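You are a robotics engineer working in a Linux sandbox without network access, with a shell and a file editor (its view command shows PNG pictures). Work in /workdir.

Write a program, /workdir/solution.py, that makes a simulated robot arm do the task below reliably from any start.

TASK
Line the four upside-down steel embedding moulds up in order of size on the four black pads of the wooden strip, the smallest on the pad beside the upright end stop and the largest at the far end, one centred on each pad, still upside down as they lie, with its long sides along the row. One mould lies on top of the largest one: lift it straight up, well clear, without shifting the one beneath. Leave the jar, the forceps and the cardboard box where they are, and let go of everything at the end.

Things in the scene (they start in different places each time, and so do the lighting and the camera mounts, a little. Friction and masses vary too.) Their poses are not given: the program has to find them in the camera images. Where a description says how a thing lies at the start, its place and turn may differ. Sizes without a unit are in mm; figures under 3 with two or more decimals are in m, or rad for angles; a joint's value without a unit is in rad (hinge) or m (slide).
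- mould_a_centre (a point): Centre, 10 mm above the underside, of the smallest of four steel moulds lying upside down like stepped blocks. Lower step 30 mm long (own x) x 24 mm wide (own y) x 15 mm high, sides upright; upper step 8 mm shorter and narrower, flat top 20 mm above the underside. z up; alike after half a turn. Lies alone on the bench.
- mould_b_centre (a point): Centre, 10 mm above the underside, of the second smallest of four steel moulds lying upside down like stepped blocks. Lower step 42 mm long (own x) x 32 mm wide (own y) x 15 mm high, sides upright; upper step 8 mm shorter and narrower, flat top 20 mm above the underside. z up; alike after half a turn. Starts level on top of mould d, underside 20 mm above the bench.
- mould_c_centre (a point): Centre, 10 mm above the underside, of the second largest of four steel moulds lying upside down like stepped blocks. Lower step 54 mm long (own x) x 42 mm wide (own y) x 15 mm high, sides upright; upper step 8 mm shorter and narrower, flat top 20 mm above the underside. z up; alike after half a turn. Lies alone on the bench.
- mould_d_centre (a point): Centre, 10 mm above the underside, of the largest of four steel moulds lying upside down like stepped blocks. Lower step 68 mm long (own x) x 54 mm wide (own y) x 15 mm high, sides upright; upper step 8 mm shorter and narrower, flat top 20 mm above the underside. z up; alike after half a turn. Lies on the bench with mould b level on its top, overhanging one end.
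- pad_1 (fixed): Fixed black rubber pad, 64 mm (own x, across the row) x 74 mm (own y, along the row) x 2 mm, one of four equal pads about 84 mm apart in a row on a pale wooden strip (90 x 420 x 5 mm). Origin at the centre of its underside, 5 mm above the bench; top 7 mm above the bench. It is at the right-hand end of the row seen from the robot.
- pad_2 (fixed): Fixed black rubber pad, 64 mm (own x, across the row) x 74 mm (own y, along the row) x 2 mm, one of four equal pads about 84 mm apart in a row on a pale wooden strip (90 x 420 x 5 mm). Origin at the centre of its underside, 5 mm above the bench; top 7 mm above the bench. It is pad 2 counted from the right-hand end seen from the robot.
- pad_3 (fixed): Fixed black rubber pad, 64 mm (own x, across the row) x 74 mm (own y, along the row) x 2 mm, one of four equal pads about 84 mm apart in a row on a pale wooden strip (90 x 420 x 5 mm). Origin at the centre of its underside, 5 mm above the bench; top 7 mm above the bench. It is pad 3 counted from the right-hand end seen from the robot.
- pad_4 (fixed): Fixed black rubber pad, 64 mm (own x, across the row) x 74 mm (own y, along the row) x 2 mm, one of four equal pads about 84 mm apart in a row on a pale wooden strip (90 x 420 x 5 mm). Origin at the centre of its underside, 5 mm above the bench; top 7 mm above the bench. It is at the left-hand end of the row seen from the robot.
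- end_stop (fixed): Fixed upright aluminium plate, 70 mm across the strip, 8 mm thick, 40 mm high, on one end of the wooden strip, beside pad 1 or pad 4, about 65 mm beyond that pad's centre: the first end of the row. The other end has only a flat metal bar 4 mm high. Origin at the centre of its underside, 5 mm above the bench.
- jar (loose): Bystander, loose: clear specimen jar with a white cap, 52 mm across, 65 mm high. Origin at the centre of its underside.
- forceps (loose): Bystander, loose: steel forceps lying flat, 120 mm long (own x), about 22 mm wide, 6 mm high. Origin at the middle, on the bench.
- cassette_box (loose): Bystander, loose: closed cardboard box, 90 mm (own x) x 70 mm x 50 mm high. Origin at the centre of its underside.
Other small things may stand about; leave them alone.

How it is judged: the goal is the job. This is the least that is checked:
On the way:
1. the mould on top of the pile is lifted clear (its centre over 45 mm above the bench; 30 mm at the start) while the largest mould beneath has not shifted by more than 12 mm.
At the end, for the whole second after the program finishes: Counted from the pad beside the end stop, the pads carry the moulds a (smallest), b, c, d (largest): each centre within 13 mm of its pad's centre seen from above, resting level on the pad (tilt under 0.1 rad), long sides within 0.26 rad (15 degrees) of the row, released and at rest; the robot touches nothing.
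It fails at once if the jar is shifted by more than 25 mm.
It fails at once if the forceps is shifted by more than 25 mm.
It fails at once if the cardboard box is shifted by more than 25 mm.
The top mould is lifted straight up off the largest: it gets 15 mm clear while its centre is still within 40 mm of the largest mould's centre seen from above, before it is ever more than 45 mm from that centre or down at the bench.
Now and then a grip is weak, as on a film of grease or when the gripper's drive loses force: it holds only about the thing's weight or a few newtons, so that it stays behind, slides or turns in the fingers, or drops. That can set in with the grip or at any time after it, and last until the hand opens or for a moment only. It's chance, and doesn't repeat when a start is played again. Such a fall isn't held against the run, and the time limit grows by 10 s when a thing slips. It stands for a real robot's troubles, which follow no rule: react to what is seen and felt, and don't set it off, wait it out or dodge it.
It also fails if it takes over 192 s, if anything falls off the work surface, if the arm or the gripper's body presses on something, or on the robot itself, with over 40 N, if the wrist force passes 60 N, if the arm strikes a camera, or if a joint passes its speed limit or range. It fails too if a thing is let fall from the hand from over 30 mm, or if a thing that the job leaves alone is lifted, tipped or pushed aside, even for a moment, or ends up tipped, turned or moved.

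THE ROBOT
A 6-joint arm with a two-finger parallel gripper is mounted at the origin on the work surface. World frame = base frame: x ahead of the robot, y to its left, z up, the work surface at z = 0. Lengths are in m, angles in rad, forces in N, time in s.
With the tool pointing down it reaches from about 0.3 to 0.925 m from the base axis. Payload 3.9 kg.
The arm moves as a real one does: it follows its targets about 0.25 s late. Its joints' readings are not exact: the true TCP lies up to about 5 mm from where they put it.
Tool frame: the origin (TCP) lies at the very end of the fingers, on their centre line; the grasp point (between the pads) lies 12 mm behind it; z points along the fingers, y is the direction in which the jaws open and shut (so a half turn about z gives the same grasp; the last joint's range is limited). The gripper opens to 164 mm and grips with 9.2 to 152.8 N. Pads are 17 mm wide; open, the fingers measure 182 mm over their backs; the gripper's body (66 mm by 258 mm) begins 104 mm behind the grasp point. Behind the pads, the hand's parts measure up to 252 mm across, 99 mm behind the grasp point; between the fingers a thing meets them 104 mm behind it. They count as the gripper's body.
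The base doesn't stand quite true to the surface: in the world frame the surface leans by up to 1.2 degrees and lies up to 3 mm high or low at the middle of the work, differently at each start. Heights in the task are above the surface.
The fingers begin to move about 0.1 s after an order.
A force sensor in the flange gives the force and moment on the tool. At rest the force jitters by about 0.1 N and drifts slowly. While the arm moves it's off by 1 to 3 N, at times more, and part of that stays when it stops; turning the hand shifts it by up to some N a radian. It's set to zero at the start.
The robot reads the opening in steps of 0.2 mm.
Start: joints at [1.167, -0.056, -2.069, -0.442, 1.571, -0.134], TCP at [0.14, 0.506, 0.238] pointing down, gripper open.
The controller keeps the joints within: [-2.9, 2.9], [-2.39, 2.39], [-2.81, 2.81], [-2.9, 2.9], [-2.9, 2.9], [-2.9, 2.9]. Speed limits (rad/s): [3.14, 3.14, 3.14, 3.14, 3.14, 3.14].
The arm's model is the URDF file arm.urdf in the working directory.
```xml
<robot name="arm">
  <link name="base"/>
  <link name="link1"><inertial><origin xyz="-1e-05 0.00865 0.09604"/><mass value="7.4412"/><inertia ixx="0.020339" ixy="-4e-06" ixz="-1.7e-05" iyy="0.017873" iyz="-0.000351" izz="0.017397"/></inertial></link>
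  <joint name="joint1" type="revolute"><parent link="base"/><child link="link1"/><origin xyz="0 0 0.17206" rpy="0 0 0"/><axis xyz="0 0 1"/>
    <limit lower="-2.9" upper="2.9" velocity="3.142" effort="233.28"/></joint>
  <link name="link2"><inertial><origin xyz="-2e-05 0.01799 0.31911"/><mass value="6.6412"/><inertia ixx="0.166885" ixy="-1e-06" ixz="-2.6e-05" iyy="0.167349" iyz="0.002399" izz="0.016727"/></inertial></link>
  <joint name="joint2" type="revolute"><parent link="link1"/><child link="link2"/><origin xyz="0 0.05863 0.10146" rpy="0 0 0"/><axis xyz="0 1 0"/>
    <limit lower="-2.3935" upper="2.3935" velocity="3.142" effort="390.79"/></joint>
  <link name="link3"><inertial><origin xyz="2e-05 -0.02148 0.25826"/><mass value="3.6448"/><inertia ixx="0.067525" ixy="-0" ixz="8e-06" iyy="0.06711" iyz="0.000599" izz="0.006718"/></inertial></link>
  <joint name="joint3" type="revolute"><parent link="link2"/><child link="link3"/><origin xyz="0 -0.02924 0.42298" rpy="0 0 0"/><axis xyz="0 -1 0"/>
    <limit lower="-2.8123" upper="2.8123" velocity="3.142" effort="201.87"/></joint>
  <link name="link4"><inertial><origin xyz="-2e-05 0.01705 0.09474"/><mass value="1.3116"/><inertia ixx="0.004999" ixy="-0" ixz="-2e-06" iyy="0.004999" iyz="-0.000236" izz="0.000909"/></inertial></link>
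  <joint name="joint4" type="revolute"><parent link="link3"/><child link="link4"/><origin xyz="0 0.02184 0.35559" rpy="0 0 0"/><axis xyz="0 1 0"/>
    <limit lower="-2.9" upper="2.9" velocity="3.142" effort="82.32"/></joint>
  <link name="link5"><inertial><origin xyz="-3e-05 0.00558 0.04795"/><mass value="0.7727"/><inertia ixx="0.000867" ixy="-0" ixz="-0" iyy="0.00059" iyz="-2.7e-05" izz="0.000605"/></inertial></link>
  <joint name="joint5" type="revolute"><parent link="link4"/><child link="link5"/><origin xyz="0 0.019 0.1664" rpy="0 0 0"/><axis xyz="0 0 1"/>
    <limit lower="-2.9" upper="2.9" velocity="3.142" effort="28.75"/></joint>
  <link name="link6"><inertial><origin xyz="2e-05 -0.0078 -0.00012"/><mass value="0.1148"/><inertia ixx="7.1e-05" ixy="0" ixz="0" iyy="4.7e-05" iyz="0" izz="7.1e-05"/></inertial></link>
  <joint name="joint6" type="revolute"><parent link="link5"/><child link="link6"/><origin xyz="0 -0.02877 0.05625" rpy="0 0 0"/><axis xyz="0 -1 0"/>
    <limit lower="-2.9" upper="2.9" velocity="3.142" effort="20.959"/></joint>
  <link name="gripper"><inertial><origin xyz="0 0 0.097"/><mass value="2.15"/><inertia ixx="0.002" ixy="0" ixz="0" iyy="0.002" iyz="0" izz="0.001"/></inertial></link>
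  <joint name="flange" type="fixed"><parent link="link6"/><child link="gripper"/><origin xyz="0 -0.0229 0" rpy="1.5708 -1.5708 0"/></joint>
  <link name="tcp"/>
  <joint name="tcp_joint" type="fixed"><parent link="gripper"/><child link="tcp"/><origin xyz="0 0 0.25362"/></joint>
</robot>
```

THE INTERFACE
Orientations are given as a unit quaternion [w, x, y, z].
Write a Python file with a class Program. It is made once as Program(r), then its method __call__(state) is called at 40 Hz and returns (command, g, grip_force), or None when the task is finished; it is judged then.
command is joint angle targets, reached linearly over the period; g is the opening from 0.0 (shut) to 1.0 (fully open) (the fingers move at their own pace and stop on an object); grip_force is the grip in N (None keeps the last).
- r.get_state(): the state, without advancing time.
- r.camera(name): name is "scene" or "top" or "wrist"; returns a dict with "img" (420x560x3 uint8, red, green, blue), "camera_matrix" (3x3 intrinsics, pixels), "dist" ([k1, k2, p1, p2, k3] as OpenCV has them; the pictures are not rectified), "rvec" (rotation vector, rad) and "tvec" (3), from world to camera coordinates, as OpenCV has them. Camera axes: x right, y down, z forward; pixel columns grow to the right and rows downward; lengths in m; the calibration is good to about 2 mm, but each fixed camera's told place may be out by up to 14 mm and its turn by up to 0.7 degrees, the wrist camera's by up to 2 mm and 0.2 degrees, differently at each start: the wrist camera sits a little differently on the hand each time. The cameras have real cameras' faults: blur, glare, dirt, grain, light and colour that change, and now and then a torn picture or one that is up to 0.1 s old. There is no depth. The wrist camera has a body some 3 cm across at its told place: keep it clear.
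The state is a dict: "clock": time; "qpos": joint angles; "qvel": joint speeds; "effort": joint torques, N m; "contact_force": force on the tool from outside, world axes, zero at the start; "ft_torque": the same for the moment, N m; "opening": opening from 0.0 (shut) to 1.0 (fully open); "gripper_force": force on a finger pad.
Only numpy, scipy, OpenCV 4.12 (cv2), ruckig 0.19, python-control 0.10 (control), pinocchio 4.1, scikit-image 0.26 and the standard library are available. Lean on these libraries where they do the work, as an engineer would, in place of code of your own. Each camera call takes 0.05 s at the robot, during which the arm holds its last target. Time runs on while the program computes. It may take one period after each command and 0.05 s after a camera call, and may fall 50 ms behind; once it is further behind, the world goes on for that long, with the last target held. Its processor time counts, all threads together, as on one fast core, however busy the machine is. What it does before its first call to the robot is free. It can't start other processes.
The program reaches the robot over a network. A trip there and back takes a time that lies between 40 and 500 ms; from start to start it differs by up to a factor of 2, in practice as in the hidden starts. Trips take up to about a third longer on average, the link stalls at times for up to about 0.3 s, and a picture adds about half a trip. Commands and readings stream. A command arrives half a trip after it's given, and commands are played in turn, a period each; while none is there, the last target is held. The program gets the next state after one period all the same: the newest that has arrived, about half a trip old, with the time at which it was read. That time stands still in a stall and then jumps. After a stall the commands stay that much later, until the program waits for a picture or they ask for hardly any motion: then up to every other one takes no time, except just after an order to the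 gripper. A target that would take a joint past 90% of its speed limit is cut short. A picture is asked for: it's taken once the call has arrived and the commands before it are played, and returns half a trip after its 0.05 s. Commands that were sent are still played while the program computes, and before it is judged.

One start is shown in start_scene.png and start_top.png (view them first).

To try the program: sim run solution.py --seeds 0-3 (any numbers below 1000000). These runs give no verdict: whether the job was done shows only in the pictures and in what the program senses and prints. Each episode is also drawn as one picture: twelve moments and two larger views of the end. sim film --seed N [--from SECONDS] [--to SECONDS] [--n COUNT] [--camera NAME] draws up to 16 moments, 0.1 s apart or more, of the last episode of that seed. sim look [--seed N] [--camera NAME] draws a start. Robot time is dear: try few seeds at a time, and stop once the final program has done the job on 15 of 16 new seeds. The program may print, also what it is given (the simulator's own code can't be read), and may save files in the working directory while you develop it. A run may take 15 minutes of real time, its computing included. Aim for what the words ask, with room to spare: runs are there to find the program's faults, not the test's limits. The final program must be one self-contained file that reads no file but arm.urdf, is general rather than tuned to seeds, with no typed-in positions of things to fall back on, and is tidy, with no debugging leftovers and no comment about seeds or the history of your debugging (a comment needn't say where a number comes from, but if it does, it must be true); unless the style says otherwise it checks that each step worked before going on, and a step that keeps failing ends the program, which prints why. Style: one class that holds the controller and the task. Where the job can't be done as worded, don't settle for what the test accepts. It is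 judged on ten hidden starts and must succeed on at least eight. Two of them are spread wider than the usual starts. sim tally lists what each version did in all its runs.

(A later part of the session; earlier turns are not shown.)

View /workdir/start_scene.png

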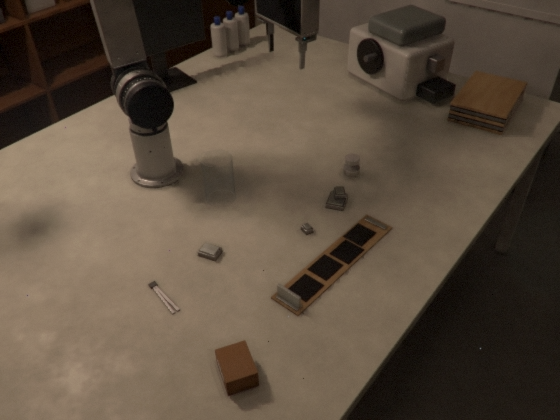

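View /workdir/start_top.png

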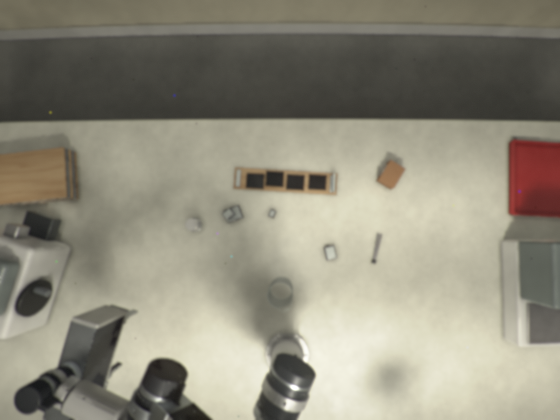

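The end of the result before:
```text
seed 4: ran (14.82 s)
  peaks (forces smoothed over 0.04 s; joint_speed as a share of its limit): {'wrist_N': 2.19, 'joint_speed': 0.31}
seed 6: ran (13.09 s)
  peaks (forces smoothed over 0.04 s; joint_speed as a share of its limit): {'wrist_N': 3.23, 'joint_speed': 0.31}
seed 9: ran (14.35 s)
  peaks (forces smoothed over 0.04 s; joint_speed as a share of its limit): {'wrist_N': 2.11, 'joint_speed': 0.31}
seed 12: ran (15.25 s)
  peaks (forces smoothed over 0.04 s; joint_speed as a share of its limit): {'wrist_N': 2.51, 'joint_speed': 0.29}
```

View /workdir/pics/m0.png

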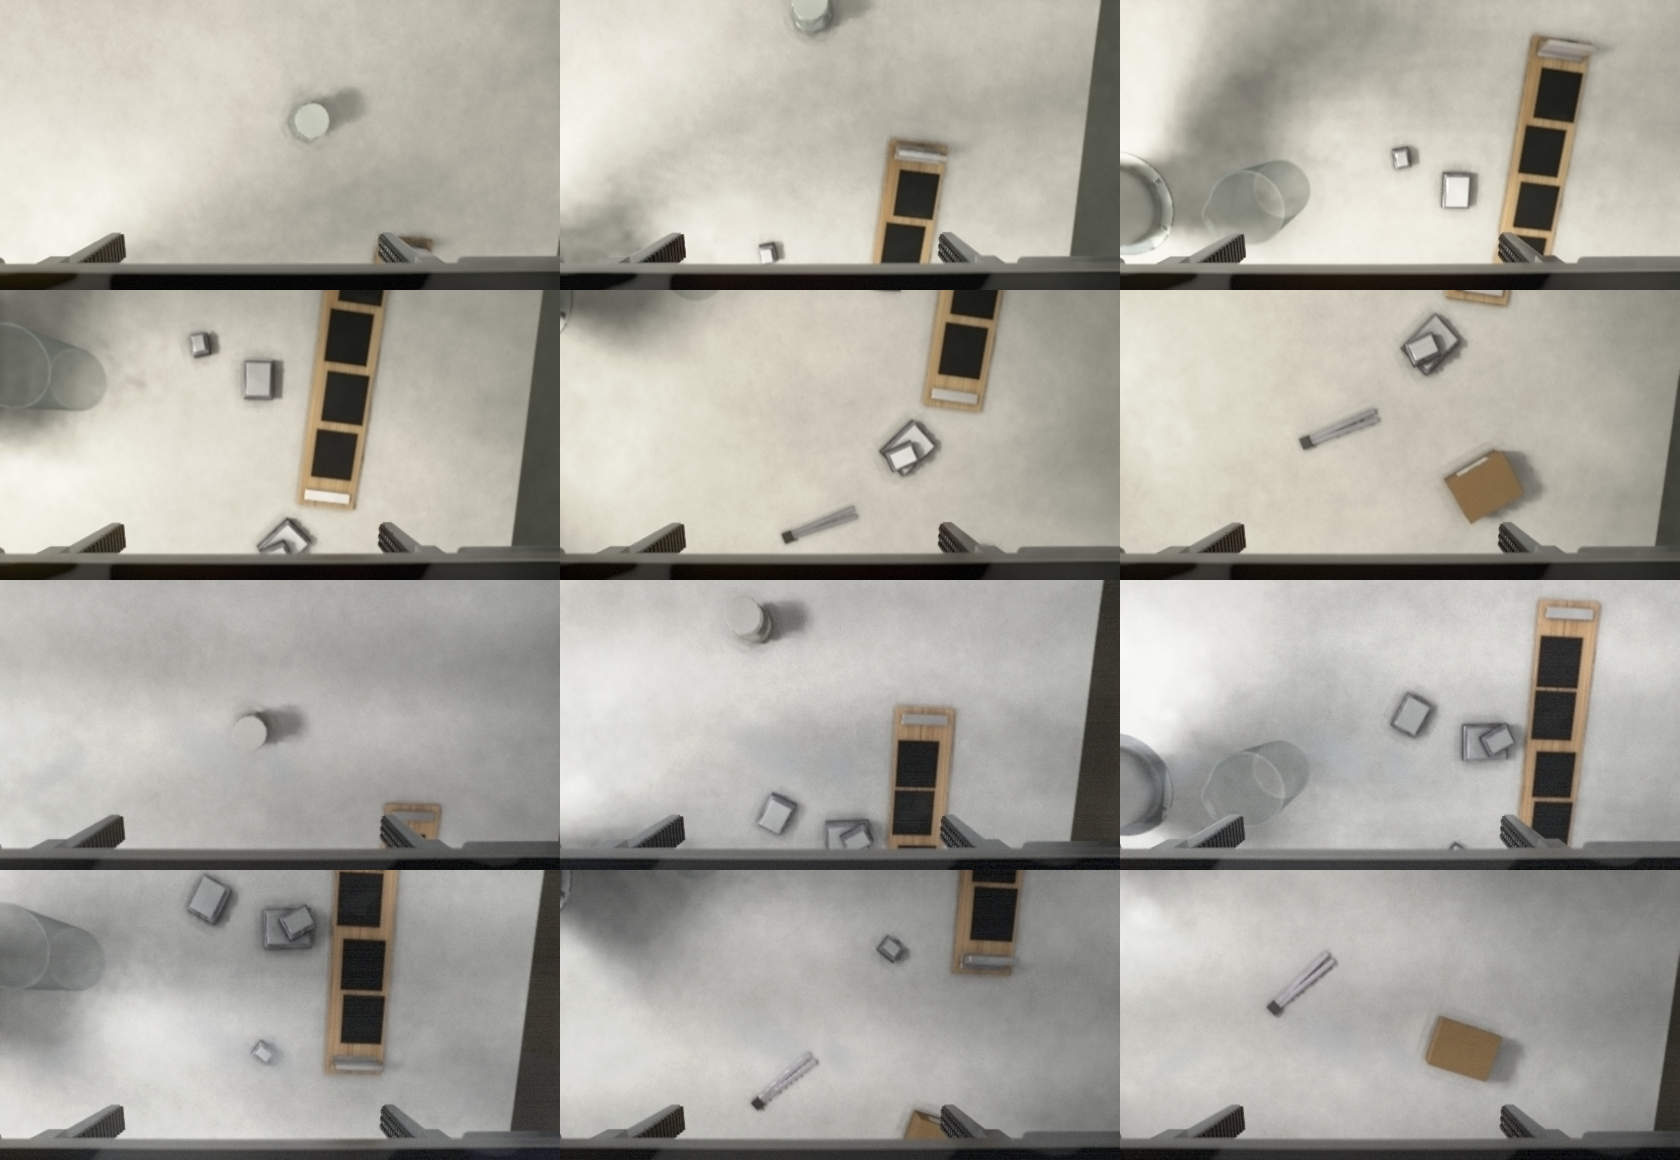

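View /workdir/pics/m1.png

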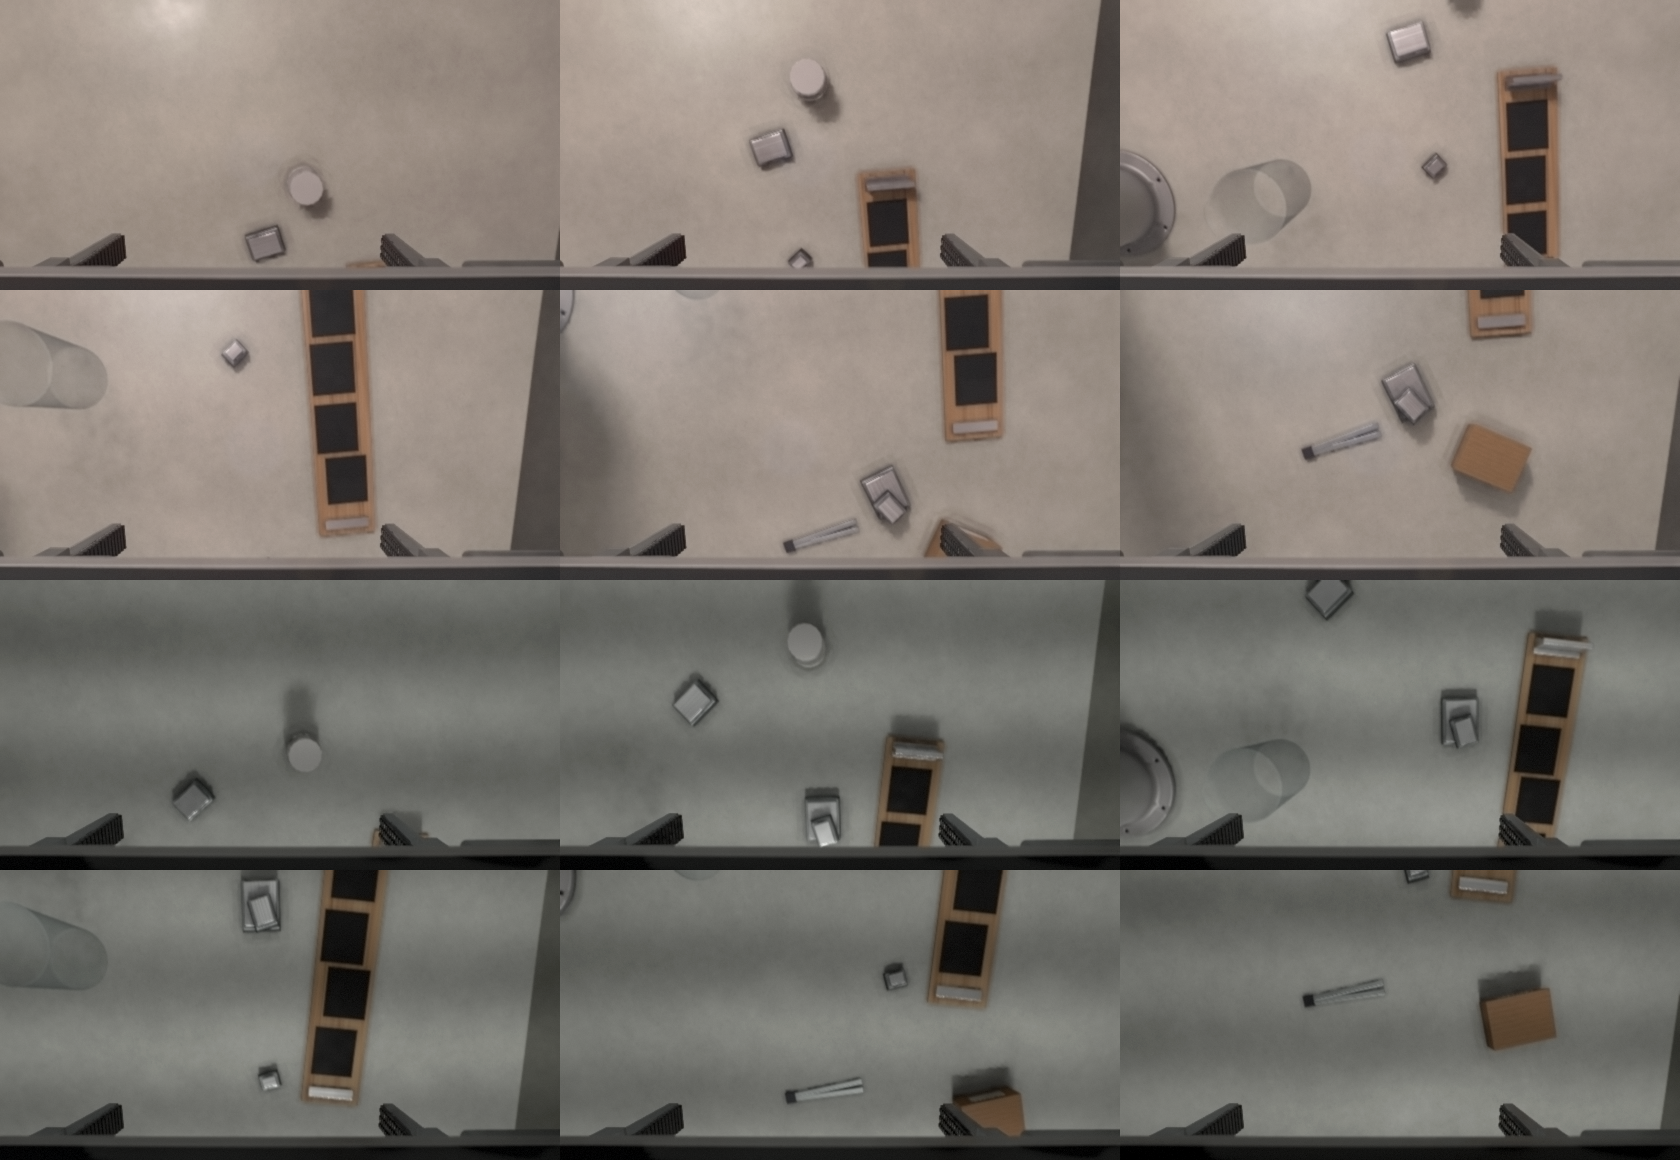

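```bash
cd /workdir; cat > dev/vis.py <<'E'
import itertools
from types import SimpleNamespace
import cv2
import numpy as np

MOULDS = {"a": (0.030, 0.024), "b": (0.042, 0.032), "c": (0.054, 0.042), "d": (0.068, 0.054)}
STEP_HEIGHT, MOULD_HEIGHT, STEP_INSET = 0.015, 0.020, 0.008
FOCAL = 420.0

def turn(yaw):
    c, s = np.cos(yaw), np.sin(yaw)
    return np.array([[c, -s], [s, c]])

def make_view(shot, rows=232):
    K, dist = np.array(shot["camera_matrix"]), np.array(shot["dist"])
    R = cv2.Rodrigues(np.array(shot["rvec"], float))[0]
    centre = -R.T @ np.ravel(shot["tvec"])
    height, width = shot["img"].shape[:2]
    corners = np.array([[0, 0], [width, 0], [0, rows], [width, rows]], float)
    rays = np.c_[cv2.undistortPoints(corners[:, None], K, dist)[:, 0], np.ones(4)] @ R
    spots = FOCAL * rays[:, :2] / -rays[:, 2:]
    origin = -spots.min(0)
    size = tuple(int(n) for n in np.ptp(spots, axis=0))
    flat = np.array([[FOCAL, 0, origin[0]], [0, FOCAL, origin[1]], [0, 0, 1]])
    u, v = cv2.initUndistortRectifyMap(K, dist, np.diag([1., 1, -1]) @ R.T, flat, size, cv2.CV_32FC1)
    img = cv2.remap(shot["img"], u, v, cv2.INTER_CUBIC, borderMode=cv2.BORDER_REPLICATE)
    seen = ((u > 2) & (u < width - 3) & (v > 2) & (v < rows)).astype(np.float32)
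    grey = cv2.GaussianBlur(np.log(img.astype(np.float32).mean(2) + 15), (0, 0), 0.7)
    gx, gy = (cv2.Scharr(grey, cv2.CV_32F, *d, scale=1 / 32) * seen for d in ((1, 0), (0, 1)))
    return SimpleNamespace(centre=centre, origin=origin, img=img, field=np.dstack([gx, gy, seen]))

def project(view, points):
    return view.origin + FOCAL * (points[..., :2] - view.centre[:2]) / (view.centre[2] - points[..., 2:])

def rectangle(length, width, z, sign=0, foot=False, spacing=0.002):
    rows = []
    for half, along, axis in ((length / 2, width, 0), (width / 2, length, 1)):
        n = max(2, round(along / spacing))
        for side, t in itertools.product((-1, 1), (np.arange(n) + 0.5) / n - 0.5):
            normal = side * np.eye(2)[axis]
            rows.append([*(normal * half + np.eye(2)[1 - axis] * t * along), z, *normal, sign, foot])
    return np.array(rows)

def circle(radius, z):
    a = np.linspace(0, 2 * np.pi, 72, endpoint=False)
    n = np.c_[np.cos(a), np.sin(a)]
    return np.c_[radius * n, np.full(72, z), n, np.zeros((72, 2))]

def mould_edges(name):
    L, W = MOULDS[name]
    return np.vstack([rectangle(L - STEP_INSET, W - STEP_INSET, MOULD_HEIGHT), rectangle(L, W, STEP_HEIGHT), rectangle(L, W, 0, foot=True)])

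def place(edges, poses):
    c, s = np.cos(poses[:, 3:]), np.sin(poses[:, 3:])
    x, y, z, nx, ny = edges[:, :5].T
    return np.dstack([c * x - s * y, s * x + c * y, z + 0 * c]) + poses[:, None, :3], np.dstack([c * nx - s * ny, s * nx + c * ny])

def sample(view, points):
    return cv2.remap(view.field, project(view, points).astype(np.float32), None, cv2.INTER_LINEAR)
E
cat > dev/t1.py <<'E'
import sys,pickle; sys.path.insert(0,'dev')
from vis import *
P,L=pickle.load(open('data/s_4.pkl','rb'))
V=[make_view(p) for p in P]
im=[]
for k,idx in [(4,range(6)),(5,range(6)),(2,range(2,7))]:
  P,L=pickle.load(open(f'data/s_{k}.pkl','rb'));V=[make_view(P[i]) for i in idx]
  acc=0;n=0
  for v in V:
    gx,gy,seen=cv2.split(v.field); m=gx*gx+gy*gy+0.03**2
    F=np.dstack([(gx*gx-gy*gy)/m,2*gx*gy/m,seen]); z=.017
    s=FOCAL/(v.centre[2]-z); lo=np.array([.15,-.62])
    M=np.c_[np.eye(2)*s*.002,v.origin+s*(lo-v.centre[:2])]
    acc=acc+cv2.warpAffine(F,M,(375,620),flags=cv2.INTER_LINEAR|cv2.WARP_INVERSE_MAP)
  im.append(np.hypot(acc[...,0],acc[...,1])/np.maximum(acc[...,2],1)*255+(acc[...,2]<1.5)*30)
cv2.imwrite('pics/m.png',cv2.resize(np.hstack(im),None,fx=1.5,fy=1.5))
E
python dev/t1.py
```

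View /workdir/pics/m.png

```text
[ WARN:0@0.571] global loadsave.cpp:1063 imwrite_ Unsupported depth image for selected encoder is fallbacked to CV_8U.
```

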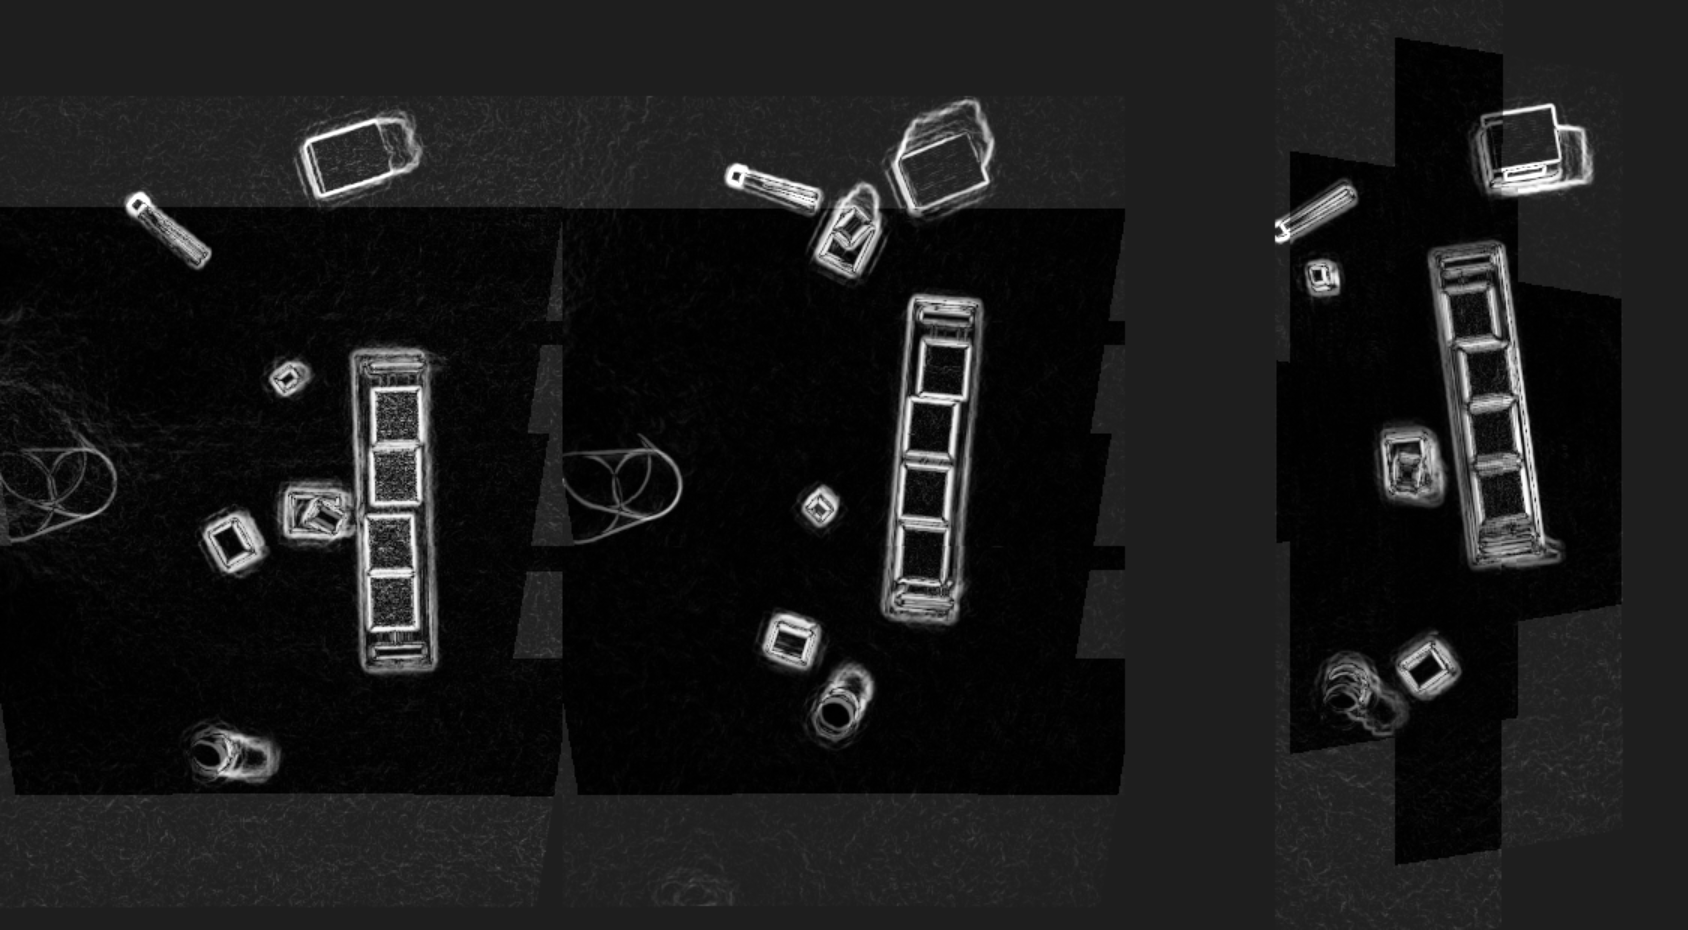

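```bash
cd /workdir; cat >> dev/vis.py <<'E'

def match(views, edges, poses, contrast):
    """Per pose and view: how well the edges show, and how many of them were in sight."""
    points, normals = place(edges, np.atleast_2d(poses))
    sign, foot = edges[:, 5], edges[:, 6] > 0
    total, count = [], []
    for view in views:
        field = sample(view, points)
        facing = np.sum((view.centre[:2] - points[0, :, :2]) * normals[0], -1) > 0.02
        weight = field[..., 2] * (facing | ~foot)
        across = field[..., 0] * normals[..., 0] + field[..., 1] * normals[..., 1]
        along = field[..., 0] * normals[..., 1] - field[..., 1] * normals[..., 0]
        strength = np.where(sign == 0, np.abs(across), sign * across) - 0.5 * np.abs(along)
        total.append(np.sum(weight * strength / (np.hypot(across, along) + contrast), 1))
        count.append(weight.sum(1))
    return np.array(total), np.array(count)

def score(views, edges, poses, contrast):
    total, count = match(views, edges, poses, contrast)
    return total.sum(0) / np.maximum(count.sum(0), np.sum(edges[:, 6] == 0))

def fit(views, edges, pose, contrast, steps=(0.002, 0.002, 0.003, 0.06), levels=4):
    pose, steps = np.array(pose, float), np.array(steps, float)
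    views = [v for v, n in zip(views, match(views, edges, pose, contrast)[1]) if n[0] > 0]
    if not views:
        return pose, 0.0
    moves = np.array(list(itertools.product(*[(0, -s, s) if s else (0,) for s in steps])))
    for level in range(levels):
        for _ in range(4):
            trials = pose + moves / 2 ** level
            scores = score(views, edges, trials, contrast)
            best = scores.argmax()
            pose = trials[best]
            if best == 0:
                break
    return pose, scores[best]

CELL = 0.002
def scan(views, edges, z, area, yaws, contrast, count):
    edges = edges[edges[:, 6] == 0]
    reach = int(np.hypot(*edges[:, :2].T).max() / CELL) + 2
    low = np.array(area[0]) - reach * CELL
    size = tuple(int(n) + 2 * reach + 1 for n in np.subtract(area[1], area[0]) / CELL)
    fused = 0
    for view in views:
        gx, gy, seen = cv2.split(view.field)
        power = gx * gx + gy * gy + contrast ** 2
        scale = FOCAL / (view.centre[2] - z - edges[:, 2].mean())
        warp = np.c_[np.eye(2) * scale * CELL, view.origin + scale * (low - view.centre[:2])]
        fused = fused + cv2.warpAffine(cv2.merge([(gx * gx - gy * gy) / power, 2 * gx * gy / power, seen]), warp, size, flags=cv2.INTER_LINEAR | cv2.WARP_INVERSE_MAP)
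    fused = cv2.GaussianBlur(fused[..., :2] / np.maximum(fused[..., 2:], 1), (0, 0), 0.6)
    maps = []
    for points, normals in zip(*place(edges, np.array([[0, 0, 0, yaw] for yaw in yaws]))):
        template = np.zeros((2 * reach + 1, 2 * reach + 1, 2), np.float32)
        u, v = np.round(points[:, :2] / CELL).astype(int).T + reach
        nx, ny = normals.T
        np.add.at(template, (v, u), np.c_[nx * nx - ny * ny, 2 * nx * ny])
        maps.append(cv2.matchTemplate(fused, template, cv2.TM_CCORR))
    maps = np.array(maps)
    best = maps.max(0)
    v, u = np.nonzero(best == cv2.dilate(best, np.ones((5, 5))))
    order = np.argsort(-best[v, u])[:count]
    return [np.array([area[0][0] + CELL * u[i], area[0][1] + CELL * v[i], z, yaws[maps[:, v[i], u[i]].argmax()]]) for i in order]

def draw(view, edges, pose, R=70, k=3, img=None, at=None):
    pts, nr = place(edges, np.atleast_2d(pose))
    ok = (np.sum((view.centre[:2] - pts[0, :, :2]) * nr[0], -1) > 0.02) | (edges[:, 6] == 0)
    c = project(view, np.array((pose if at is None else at)[:3]))
    if img is None:
        img = cv2.resize(cv2.getRectSubPix(view.img[:, :, ::-1].copy(), (2 * R + 1, 2 * R + 1), tuple(map(float, c))), None, fx=k, fy=k, interpolation=cv2.INTER_CUBIC)
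    for p in (project(view, pts[0][ok]) - c + R + 0.5) * k - 0.5:
        cv2.circle(img, tuple(int(round(x)) for x in p), 1, (0, 0, 255), -1)
    return img
E
cat > dev/t2.py <<'E'
import sys,pickle,time; sys.path.insert(0,'dev')
from vis import *
cv2.setNumThreads(1)
np.set_printoptions(precision=1,suppress=True,linewidth=170)
S=np.array([1e3,1e3,1e3,57.3])
A=((.28,-.55),(.85,.55)); Y=np.arange(18)*np.pi/18
for k in range(7):
  P,L=pickle.load(open(f'data/s_{k}.pkl','rb'));t=time.time();V=[make_view(P[i]) for i in (range(2,7) if k<3 else range(6))]
  print('---',k,time.time()-t)
  for n,E,z,c in [('pad',rectangle(.074,.064,.007,1),0,.15)]+[(n,mould_edges(n),0.02*(n=='b'),.08) for n in 'abcd']:
    t=time.time();C=scan(V,E,z,A,Y,c,12);t1=time.time()
    if n!='pad':
        C=[p for p in C if min(np.linalg.norm(p[:2]-q[:2]) for q in pads)>.07]
    R=sorted([fit(V,E,p,c,levels=2) for p in C],key=lambda r:-r[1])
    if n=='pad': pads=[r[0] for r in R[:4]]
    print(n,'%.2f %.2f'%(t1-t,time.time()-t1),*['%s %.2f'%(p*S,s) for p,s in R[:5 if n=='pad' else 4]])
E
python dev/t2.py
```

```text
--- 0 0.08463168144226074
pad 3.39 0.30 [524.  -26.    0.   98.3] 0.58 [501.  142.    0.   98.3] 0.57 [516.   54.    0.   98.3] 0.56 [486.  222.   -1.5  98.3] 0.56 [526.  -26.    0.   98.3] 0.54
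a 1.88 0.07 [428.   20.    3.   83.4] 0.32 [ 417.  -360.   -16.5  108.3] 0.27 [381.  280.   10.5  80. ] 0.27 [ 551.  -257.     4.5   93.4] 0.26
b 2.09 0.09 [ 585.  -251.    18.5    5.2] 0.40 [375.  281.   24.5 170. ] 0.29 [ 553.  -251.    12.5   93.1] 0.27
c 3.30 0.02 [366. 286.  -3. 170.] 0.36
d 3.02 0.00
--- 1 0.09405326843261719
pad 3.29 0.35 [633.   42.   -1.5  94.9] 0.61 [ 659.  -122.    -1.5   95.2] 0.61 [639.  -39.   -1.5  94.9] 0.60 [639.  -39.   -1.5  94.9] 0.60 [626.  128.   -3.   95.2] 0.60
a 1.92 0.06 [487.  128.   -4.5  -3.4] 0.43 [472.    1.    3.   56.6] 0.28 [ 402. -221.   -3.  140.] 0.27
b 2.37 0.18 [486.   33.   20.   56.6] 0.39 [ 400. -230.   20.   50.] 0.33 [ 406.  -223.     5.   141.7] 0.32 [463.    6.    3.5 148.3] 0.29
c 1.83 0.05 [ 395.  -233.    -4.5   50. ] 0.46 [465.    8.    0.  148.3] 0.35
d 2.38 0.30 [625.  139.  -13.5   5.2] 0.40 [622.  128.   -4.5  95.2] 0.38 [628.  116.  -16.5   5.2] 0.36 [630.  129.   -4.5  95.2] 0.33
--- 2 0.0696861743927002
pad 2.10 0.42 [653.   40.   -4.5  81.7] 0.63 [641.  -45.   -3.   81.7] 0.62 [ 635.  -125.    -3.    81.7] 0.62 [ 611.  -204.    -3.    81.7] 0.58 [654.  -46.   -3.   81.7] 0.31
a 1.82 0.03 [ 409.  -253.     1.5   83.4] 0.33 [530.  -24.    4.5   1.7] 0.24
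b 1.83 0.07 [526.   10.   17.   98.3] 0.37 [550.  272.   11.  145.2] 0.29 [ 691.  -379.    18.5  170. ] 0.20
c 1.92 0.04 [548.  272.   -6.  143.4] 0.40
d 1.97 0.00
--- 3 0.095550537109375
pad 2.75 0.30 [654.   -5.   -3.   83.4] 0.61 [654.   -5.   -3.   83.4] 0.61 [654.   -5.   -3.   83.4] 0.61 [657.   80.   -3.   83.4] 0.61 [657.   80.   -3.   83.4] 0.61
a 2.37 0.12 [440.  70.   0. 100.] 0.41 [ 551.  -240.    18.    24.8] 0.39 [ 582.  -224.     4.5  133.4] 0.35 [458.   73.   -9.   98.6] 0.33
b 1.95 0.17 [ 548.  -240.    15.5   24.8] 0.45 [526.   20.    9.5  90. ] 0.37 [526.   20.    9.5  90. ] 0.37 [523.   30.    8.   -3.4] 0.32
c 1.90 0.24 [525.   20.   -4.5  90. ] 0.46 [ 553.  -237.    -3.    31.7] 0.35 [ 635.  -104.     7.5  171.7] 0.34 [ 635.  -104.     7.5  171.7] 0.34
d 2.18 0.28 [637.  -90.    7.5  83.4] 0.46 [637.  -90.    7.5  83.4] 0.46 [ 562.  -232.    -3.    43.4] 0.42 [640.  -79.   -9.  173.5] 0.39
--- 4 0.08242154121398926
pad 2.72 0.25 [677.  182.   -4.5  88.3] 0.59 [682.  -66.    0.   88.3] 0.58 [680.   14.   -1.5  88.3] 0.58 [672.  104.    0.   88.3] 0.56 [674.   98.   -7.5  88.3] 0.33
a 1.86 0.02 [ 532.  -114.    -6.   143.4] 0.34 [ 334.  -350.     0.   134.9] 0.26
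b 2.15 0.16 [580.   68.   17.   28.3] 0.38 [457. 103.  14.  60.] 0.32 [ 536.  -118.     5.   143.4] 0.29 [461.  114.    2.  151.7] 0.29
c 2.17 0.03 [454.  103.   -3.   61.7] 0.39
d 1.90 0.00
--- 5 0.09443187713623047
pad 2.13 0.21 [636.   36.   -7.5  95.2] 0.56 [635.   36.   -4.5  94.9] 0.56 [643.  -50.   -3.   95.2] 0.56 [ 661.  -128.    -3.    95.2] 0.55 [633.  119.   -6.   95.2] 0.53
a 1.81 0.04 [492.   60.  -12.   45.2] 0.36 [ 536.  -321.    16.5  133.4] 0.35 [ 380. -388.  -12.  110.] 0.30 [ 530.  -314.     4.5   43.4] 0.30
b 1.70 0.07 [ 536.  -317.    12.5  135.2] 0.43 [452.  236.   17.   16.6] 0.34 [495.   54.    5.  131.7] 0.31 [ 512.  -288.    21.5  116.9] 0.27
c 1.81 0.08 [450.  236.   -3.   16.6] 0.39 [ 523.  -285.     9.    26.6] 0.33 [456.  228.   -1.5  16.6] 0.33
d 2.19 0.14 [631.  127.  -12.    4.8] 0.34 [632.  110.  -13.5   5.2] 0.33
--- 6 0.0741889476776123
pad 2.24 0.36 [652.   53.   -4.5  84.8] 0.62 [656.  -27.    1.5  84.8] 0.60 [ 640.  -114.     0.    84.8] 0.60 [665.  141.    0.   84.8] 0.60 [657.  -30.   -3.   85.2] 0.51
a 2.06 0.04 [ 540.  -160.     4.5   13.4] 0.44 [ 386.  -340.     1.5   96.6] 0.28
b 2.29 0.16 [532.   81.   15.5 108.3] 0.44 [ 540.  -151.     5.   104.9] 0.36 [525.  112.   24.5   3.1] 0.31 [348.  279.    3.5 133.4] 0.30
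c 1.83 0.03 [342.  274.    3.   43.4] 0.44
d 2.06 0.04 [530.   95.   -3.   91.7] 0.40
```

```bash
cd /workdir; cat > dev/t3.py <<'E'
import sys,pickle,time; sys.path.insert(0,'dev')
from vis import *
np.set_printoptions(precision=1,suppress=True,linewidth=170)
S=np.array([1e3,1e3,1e3,57.3])
G={0:[('a',(428,20,0,83.4)),('c',(366,286,-3,170)),('b',(585,-251,18,5))],1:[('a',(487,128,-4,-3)),('b',(486,33,20,56.6)),('c',(395,-233,-4,50)),('d',(465,8,0,58))],2:[('a',(409,-253,0,83)),('b',(526,10,17,98)),('c',(548,272,-6,143))]}
im=[]
for k in G:
  P,L=pickle.load(open(f'data/s_{k}.pkl','rb'));V=[make_view(p,262) for p in P[2:14]]
  for n,p in G[k]:
    E=mould_edges(n);p,s=fit(V,E,p/S,.08,levels=5);t,c=match(V,E,p,.08);print(k,n,p*S,s,(t/np.maximum(c,1)).ravel()*100)
    j=0
    for v,cc in list(zip(V,c))[::-1]:
        if cc[0]>.95*(E[:,6]==0).sum() and j<2: im.append(draw(v,E,p,R=48,k=4));j+=1
im+=[im[0]*0]*4
cv2.imwrite('pics/m.png',np.vstack([np.hstack(im[i:i+5]) for i in range(0,20,5)]))
E
python dev/t3.py
```

View /workdir/pics/m.png

```text
0 a [430.6  19.9   1.1  83.8] 0.3028994742541872 [38.5 28.  29.   0.   0.  41.4 29.  30.4  0.   0.  26.2 19.6]
0 c [371.6 285.   -0.8 168.5] 0.3479890533118203 [35.3 35.8  0.   0.   0.  31.6  0.   0.   0.   0.   0.   0. ]
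0 b [ 583.8 -250.3   21.8    3.9] 0.3884311257619702 [ 0.  41.3 40.9 37.5 36.3  0.  50.9 43.  31.6  0.   0.   0. ]
1 a [488.5 127.6  -3.3  -4.5] 0.38059227236243365 [37.8 42.7  0.  34.1 33.4 34.4 45.8  0.   0.   0.  37.1  0. ]
1 b [486.   33.4  19.8  57.5] 0.37247804943173213 [42.1 33.7 42.4 34.4 35.9 38.9 36.5 52.7  0.   0.  31.5 37.9]
1 c [ 396.1 -232.5   -2.7   50.2] 0.4346764244775637 [ 0.  45.2 44.   0.   0.   0.  36.7 43.6  0.   0.   0.   0. ]
1 d [471.9  19.6  -1.3  58.4] 0.35946610565328296 [42.9 35.7 36.6 29.3 34.6 41.6 29.8 51.   0.   0.  26.9 33. ]
2 a [ 406.2 -254.1   -4.7   83.9] 0.3319589723678504 [ 0.  33.4 29.3  0.   0.   0.  37.7 33.8  0.   0.   0.   0. ]
2 b [527.9  12.1  13.4  96.9] 0.31929595079294326 [30.5 33.  36.4 35.9 25.  33.  33.6 34.   0.   0.  28.7 30.8]
2 c [548.9 272.3  -7.7 144.3] 0.3700849257596471 [39.9 42.2  0.  43.4 37.9 33.2  0.   0.   0.  25.4  0.   0. ]
```

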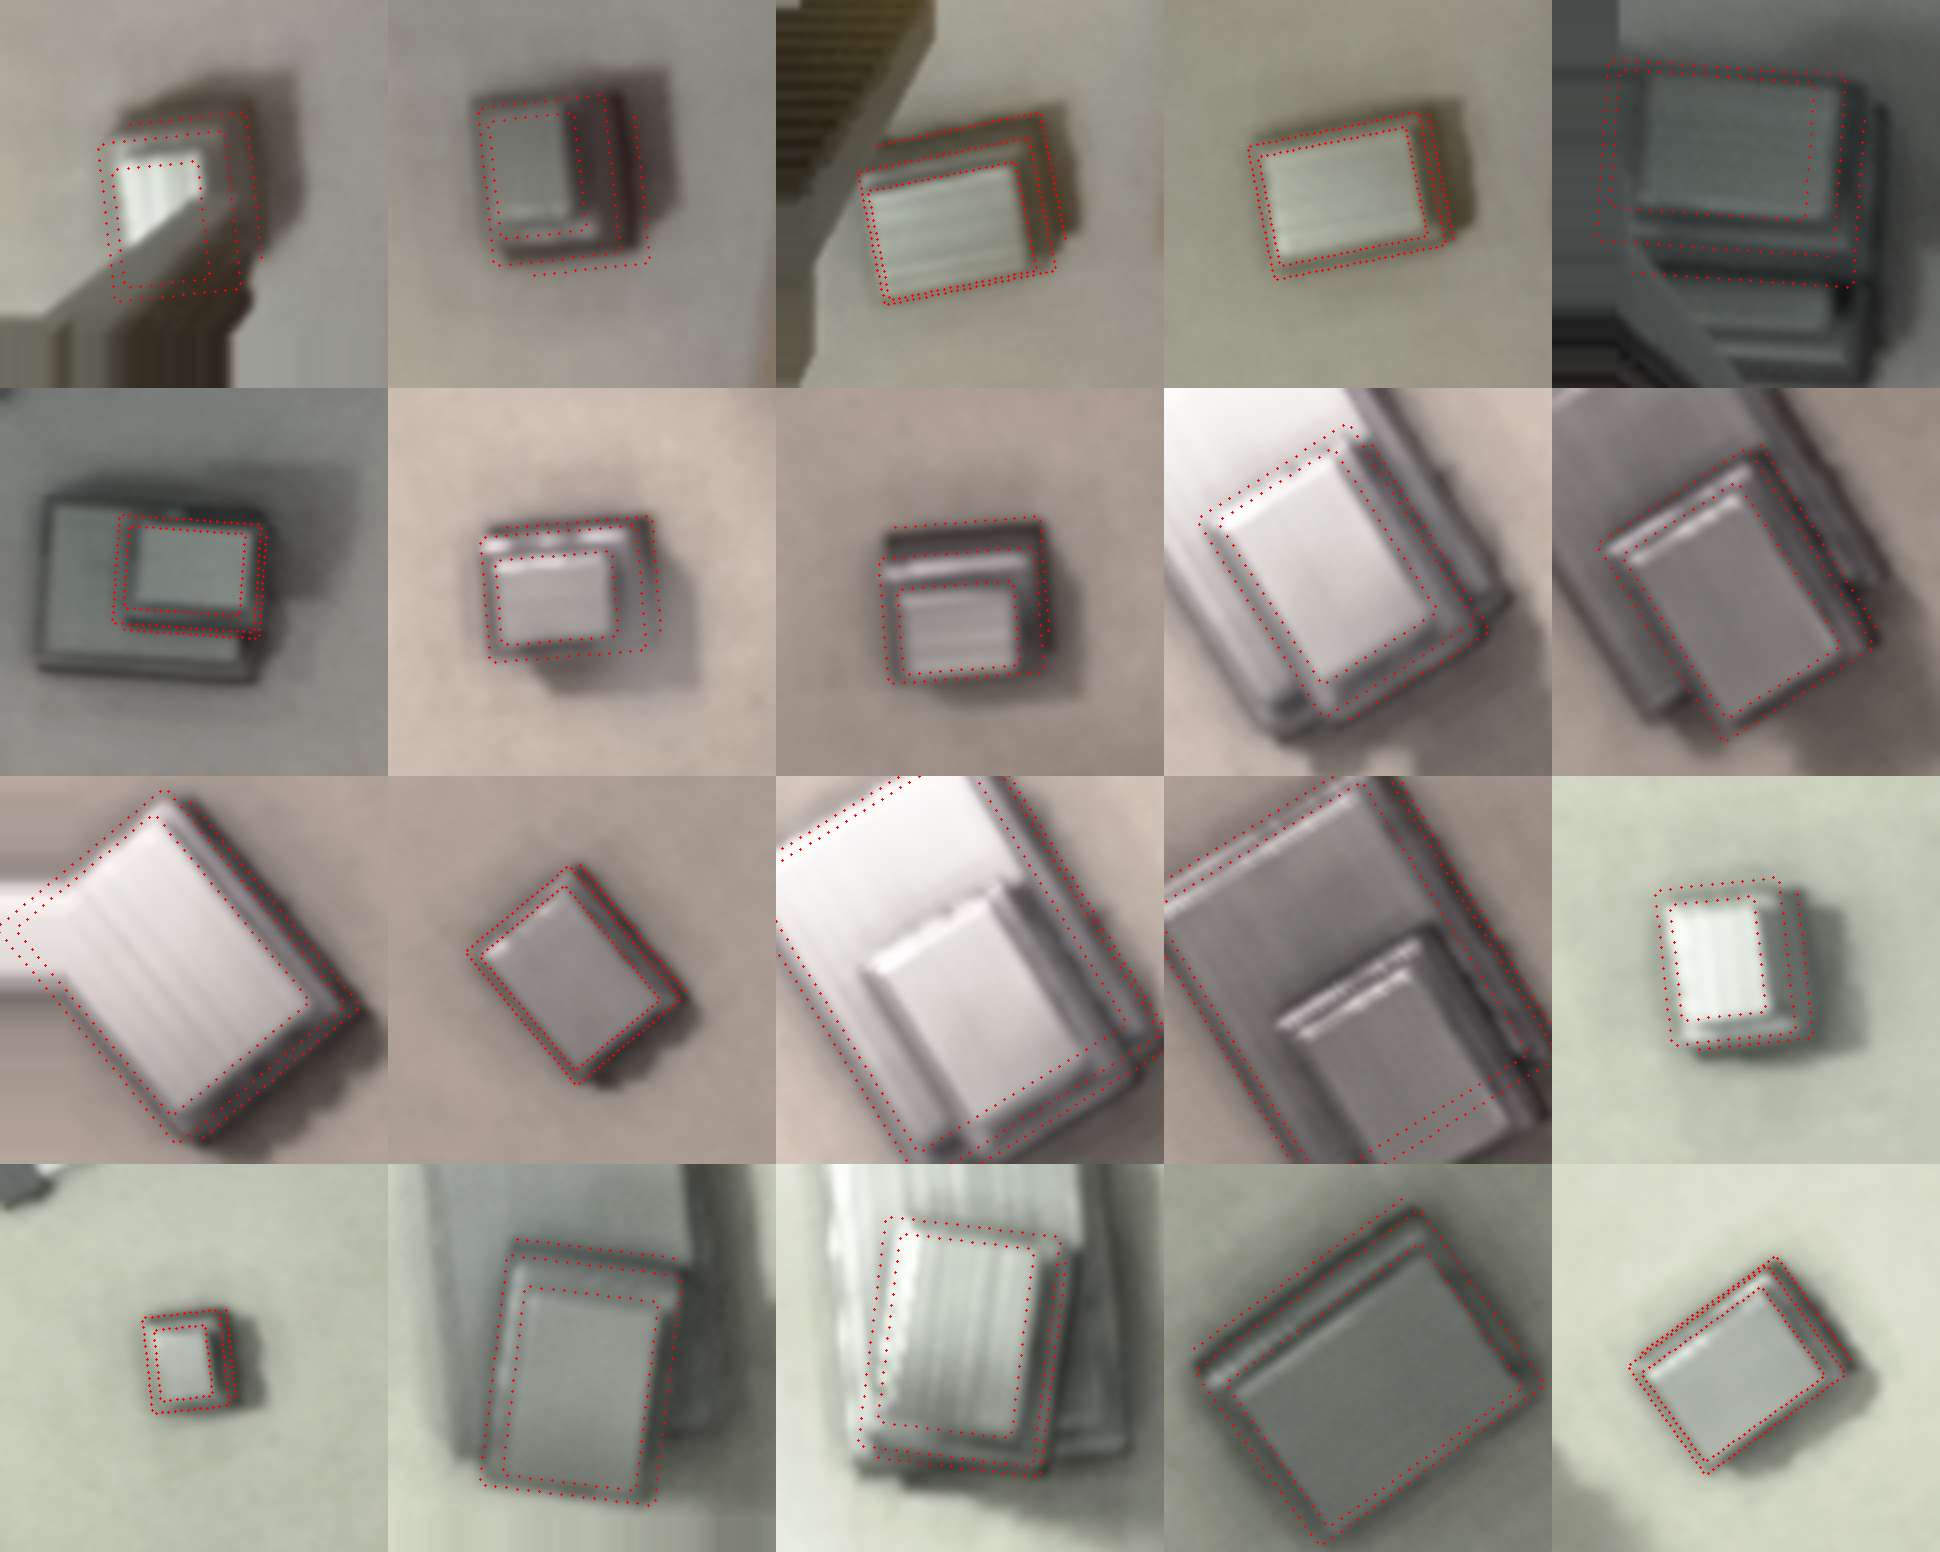

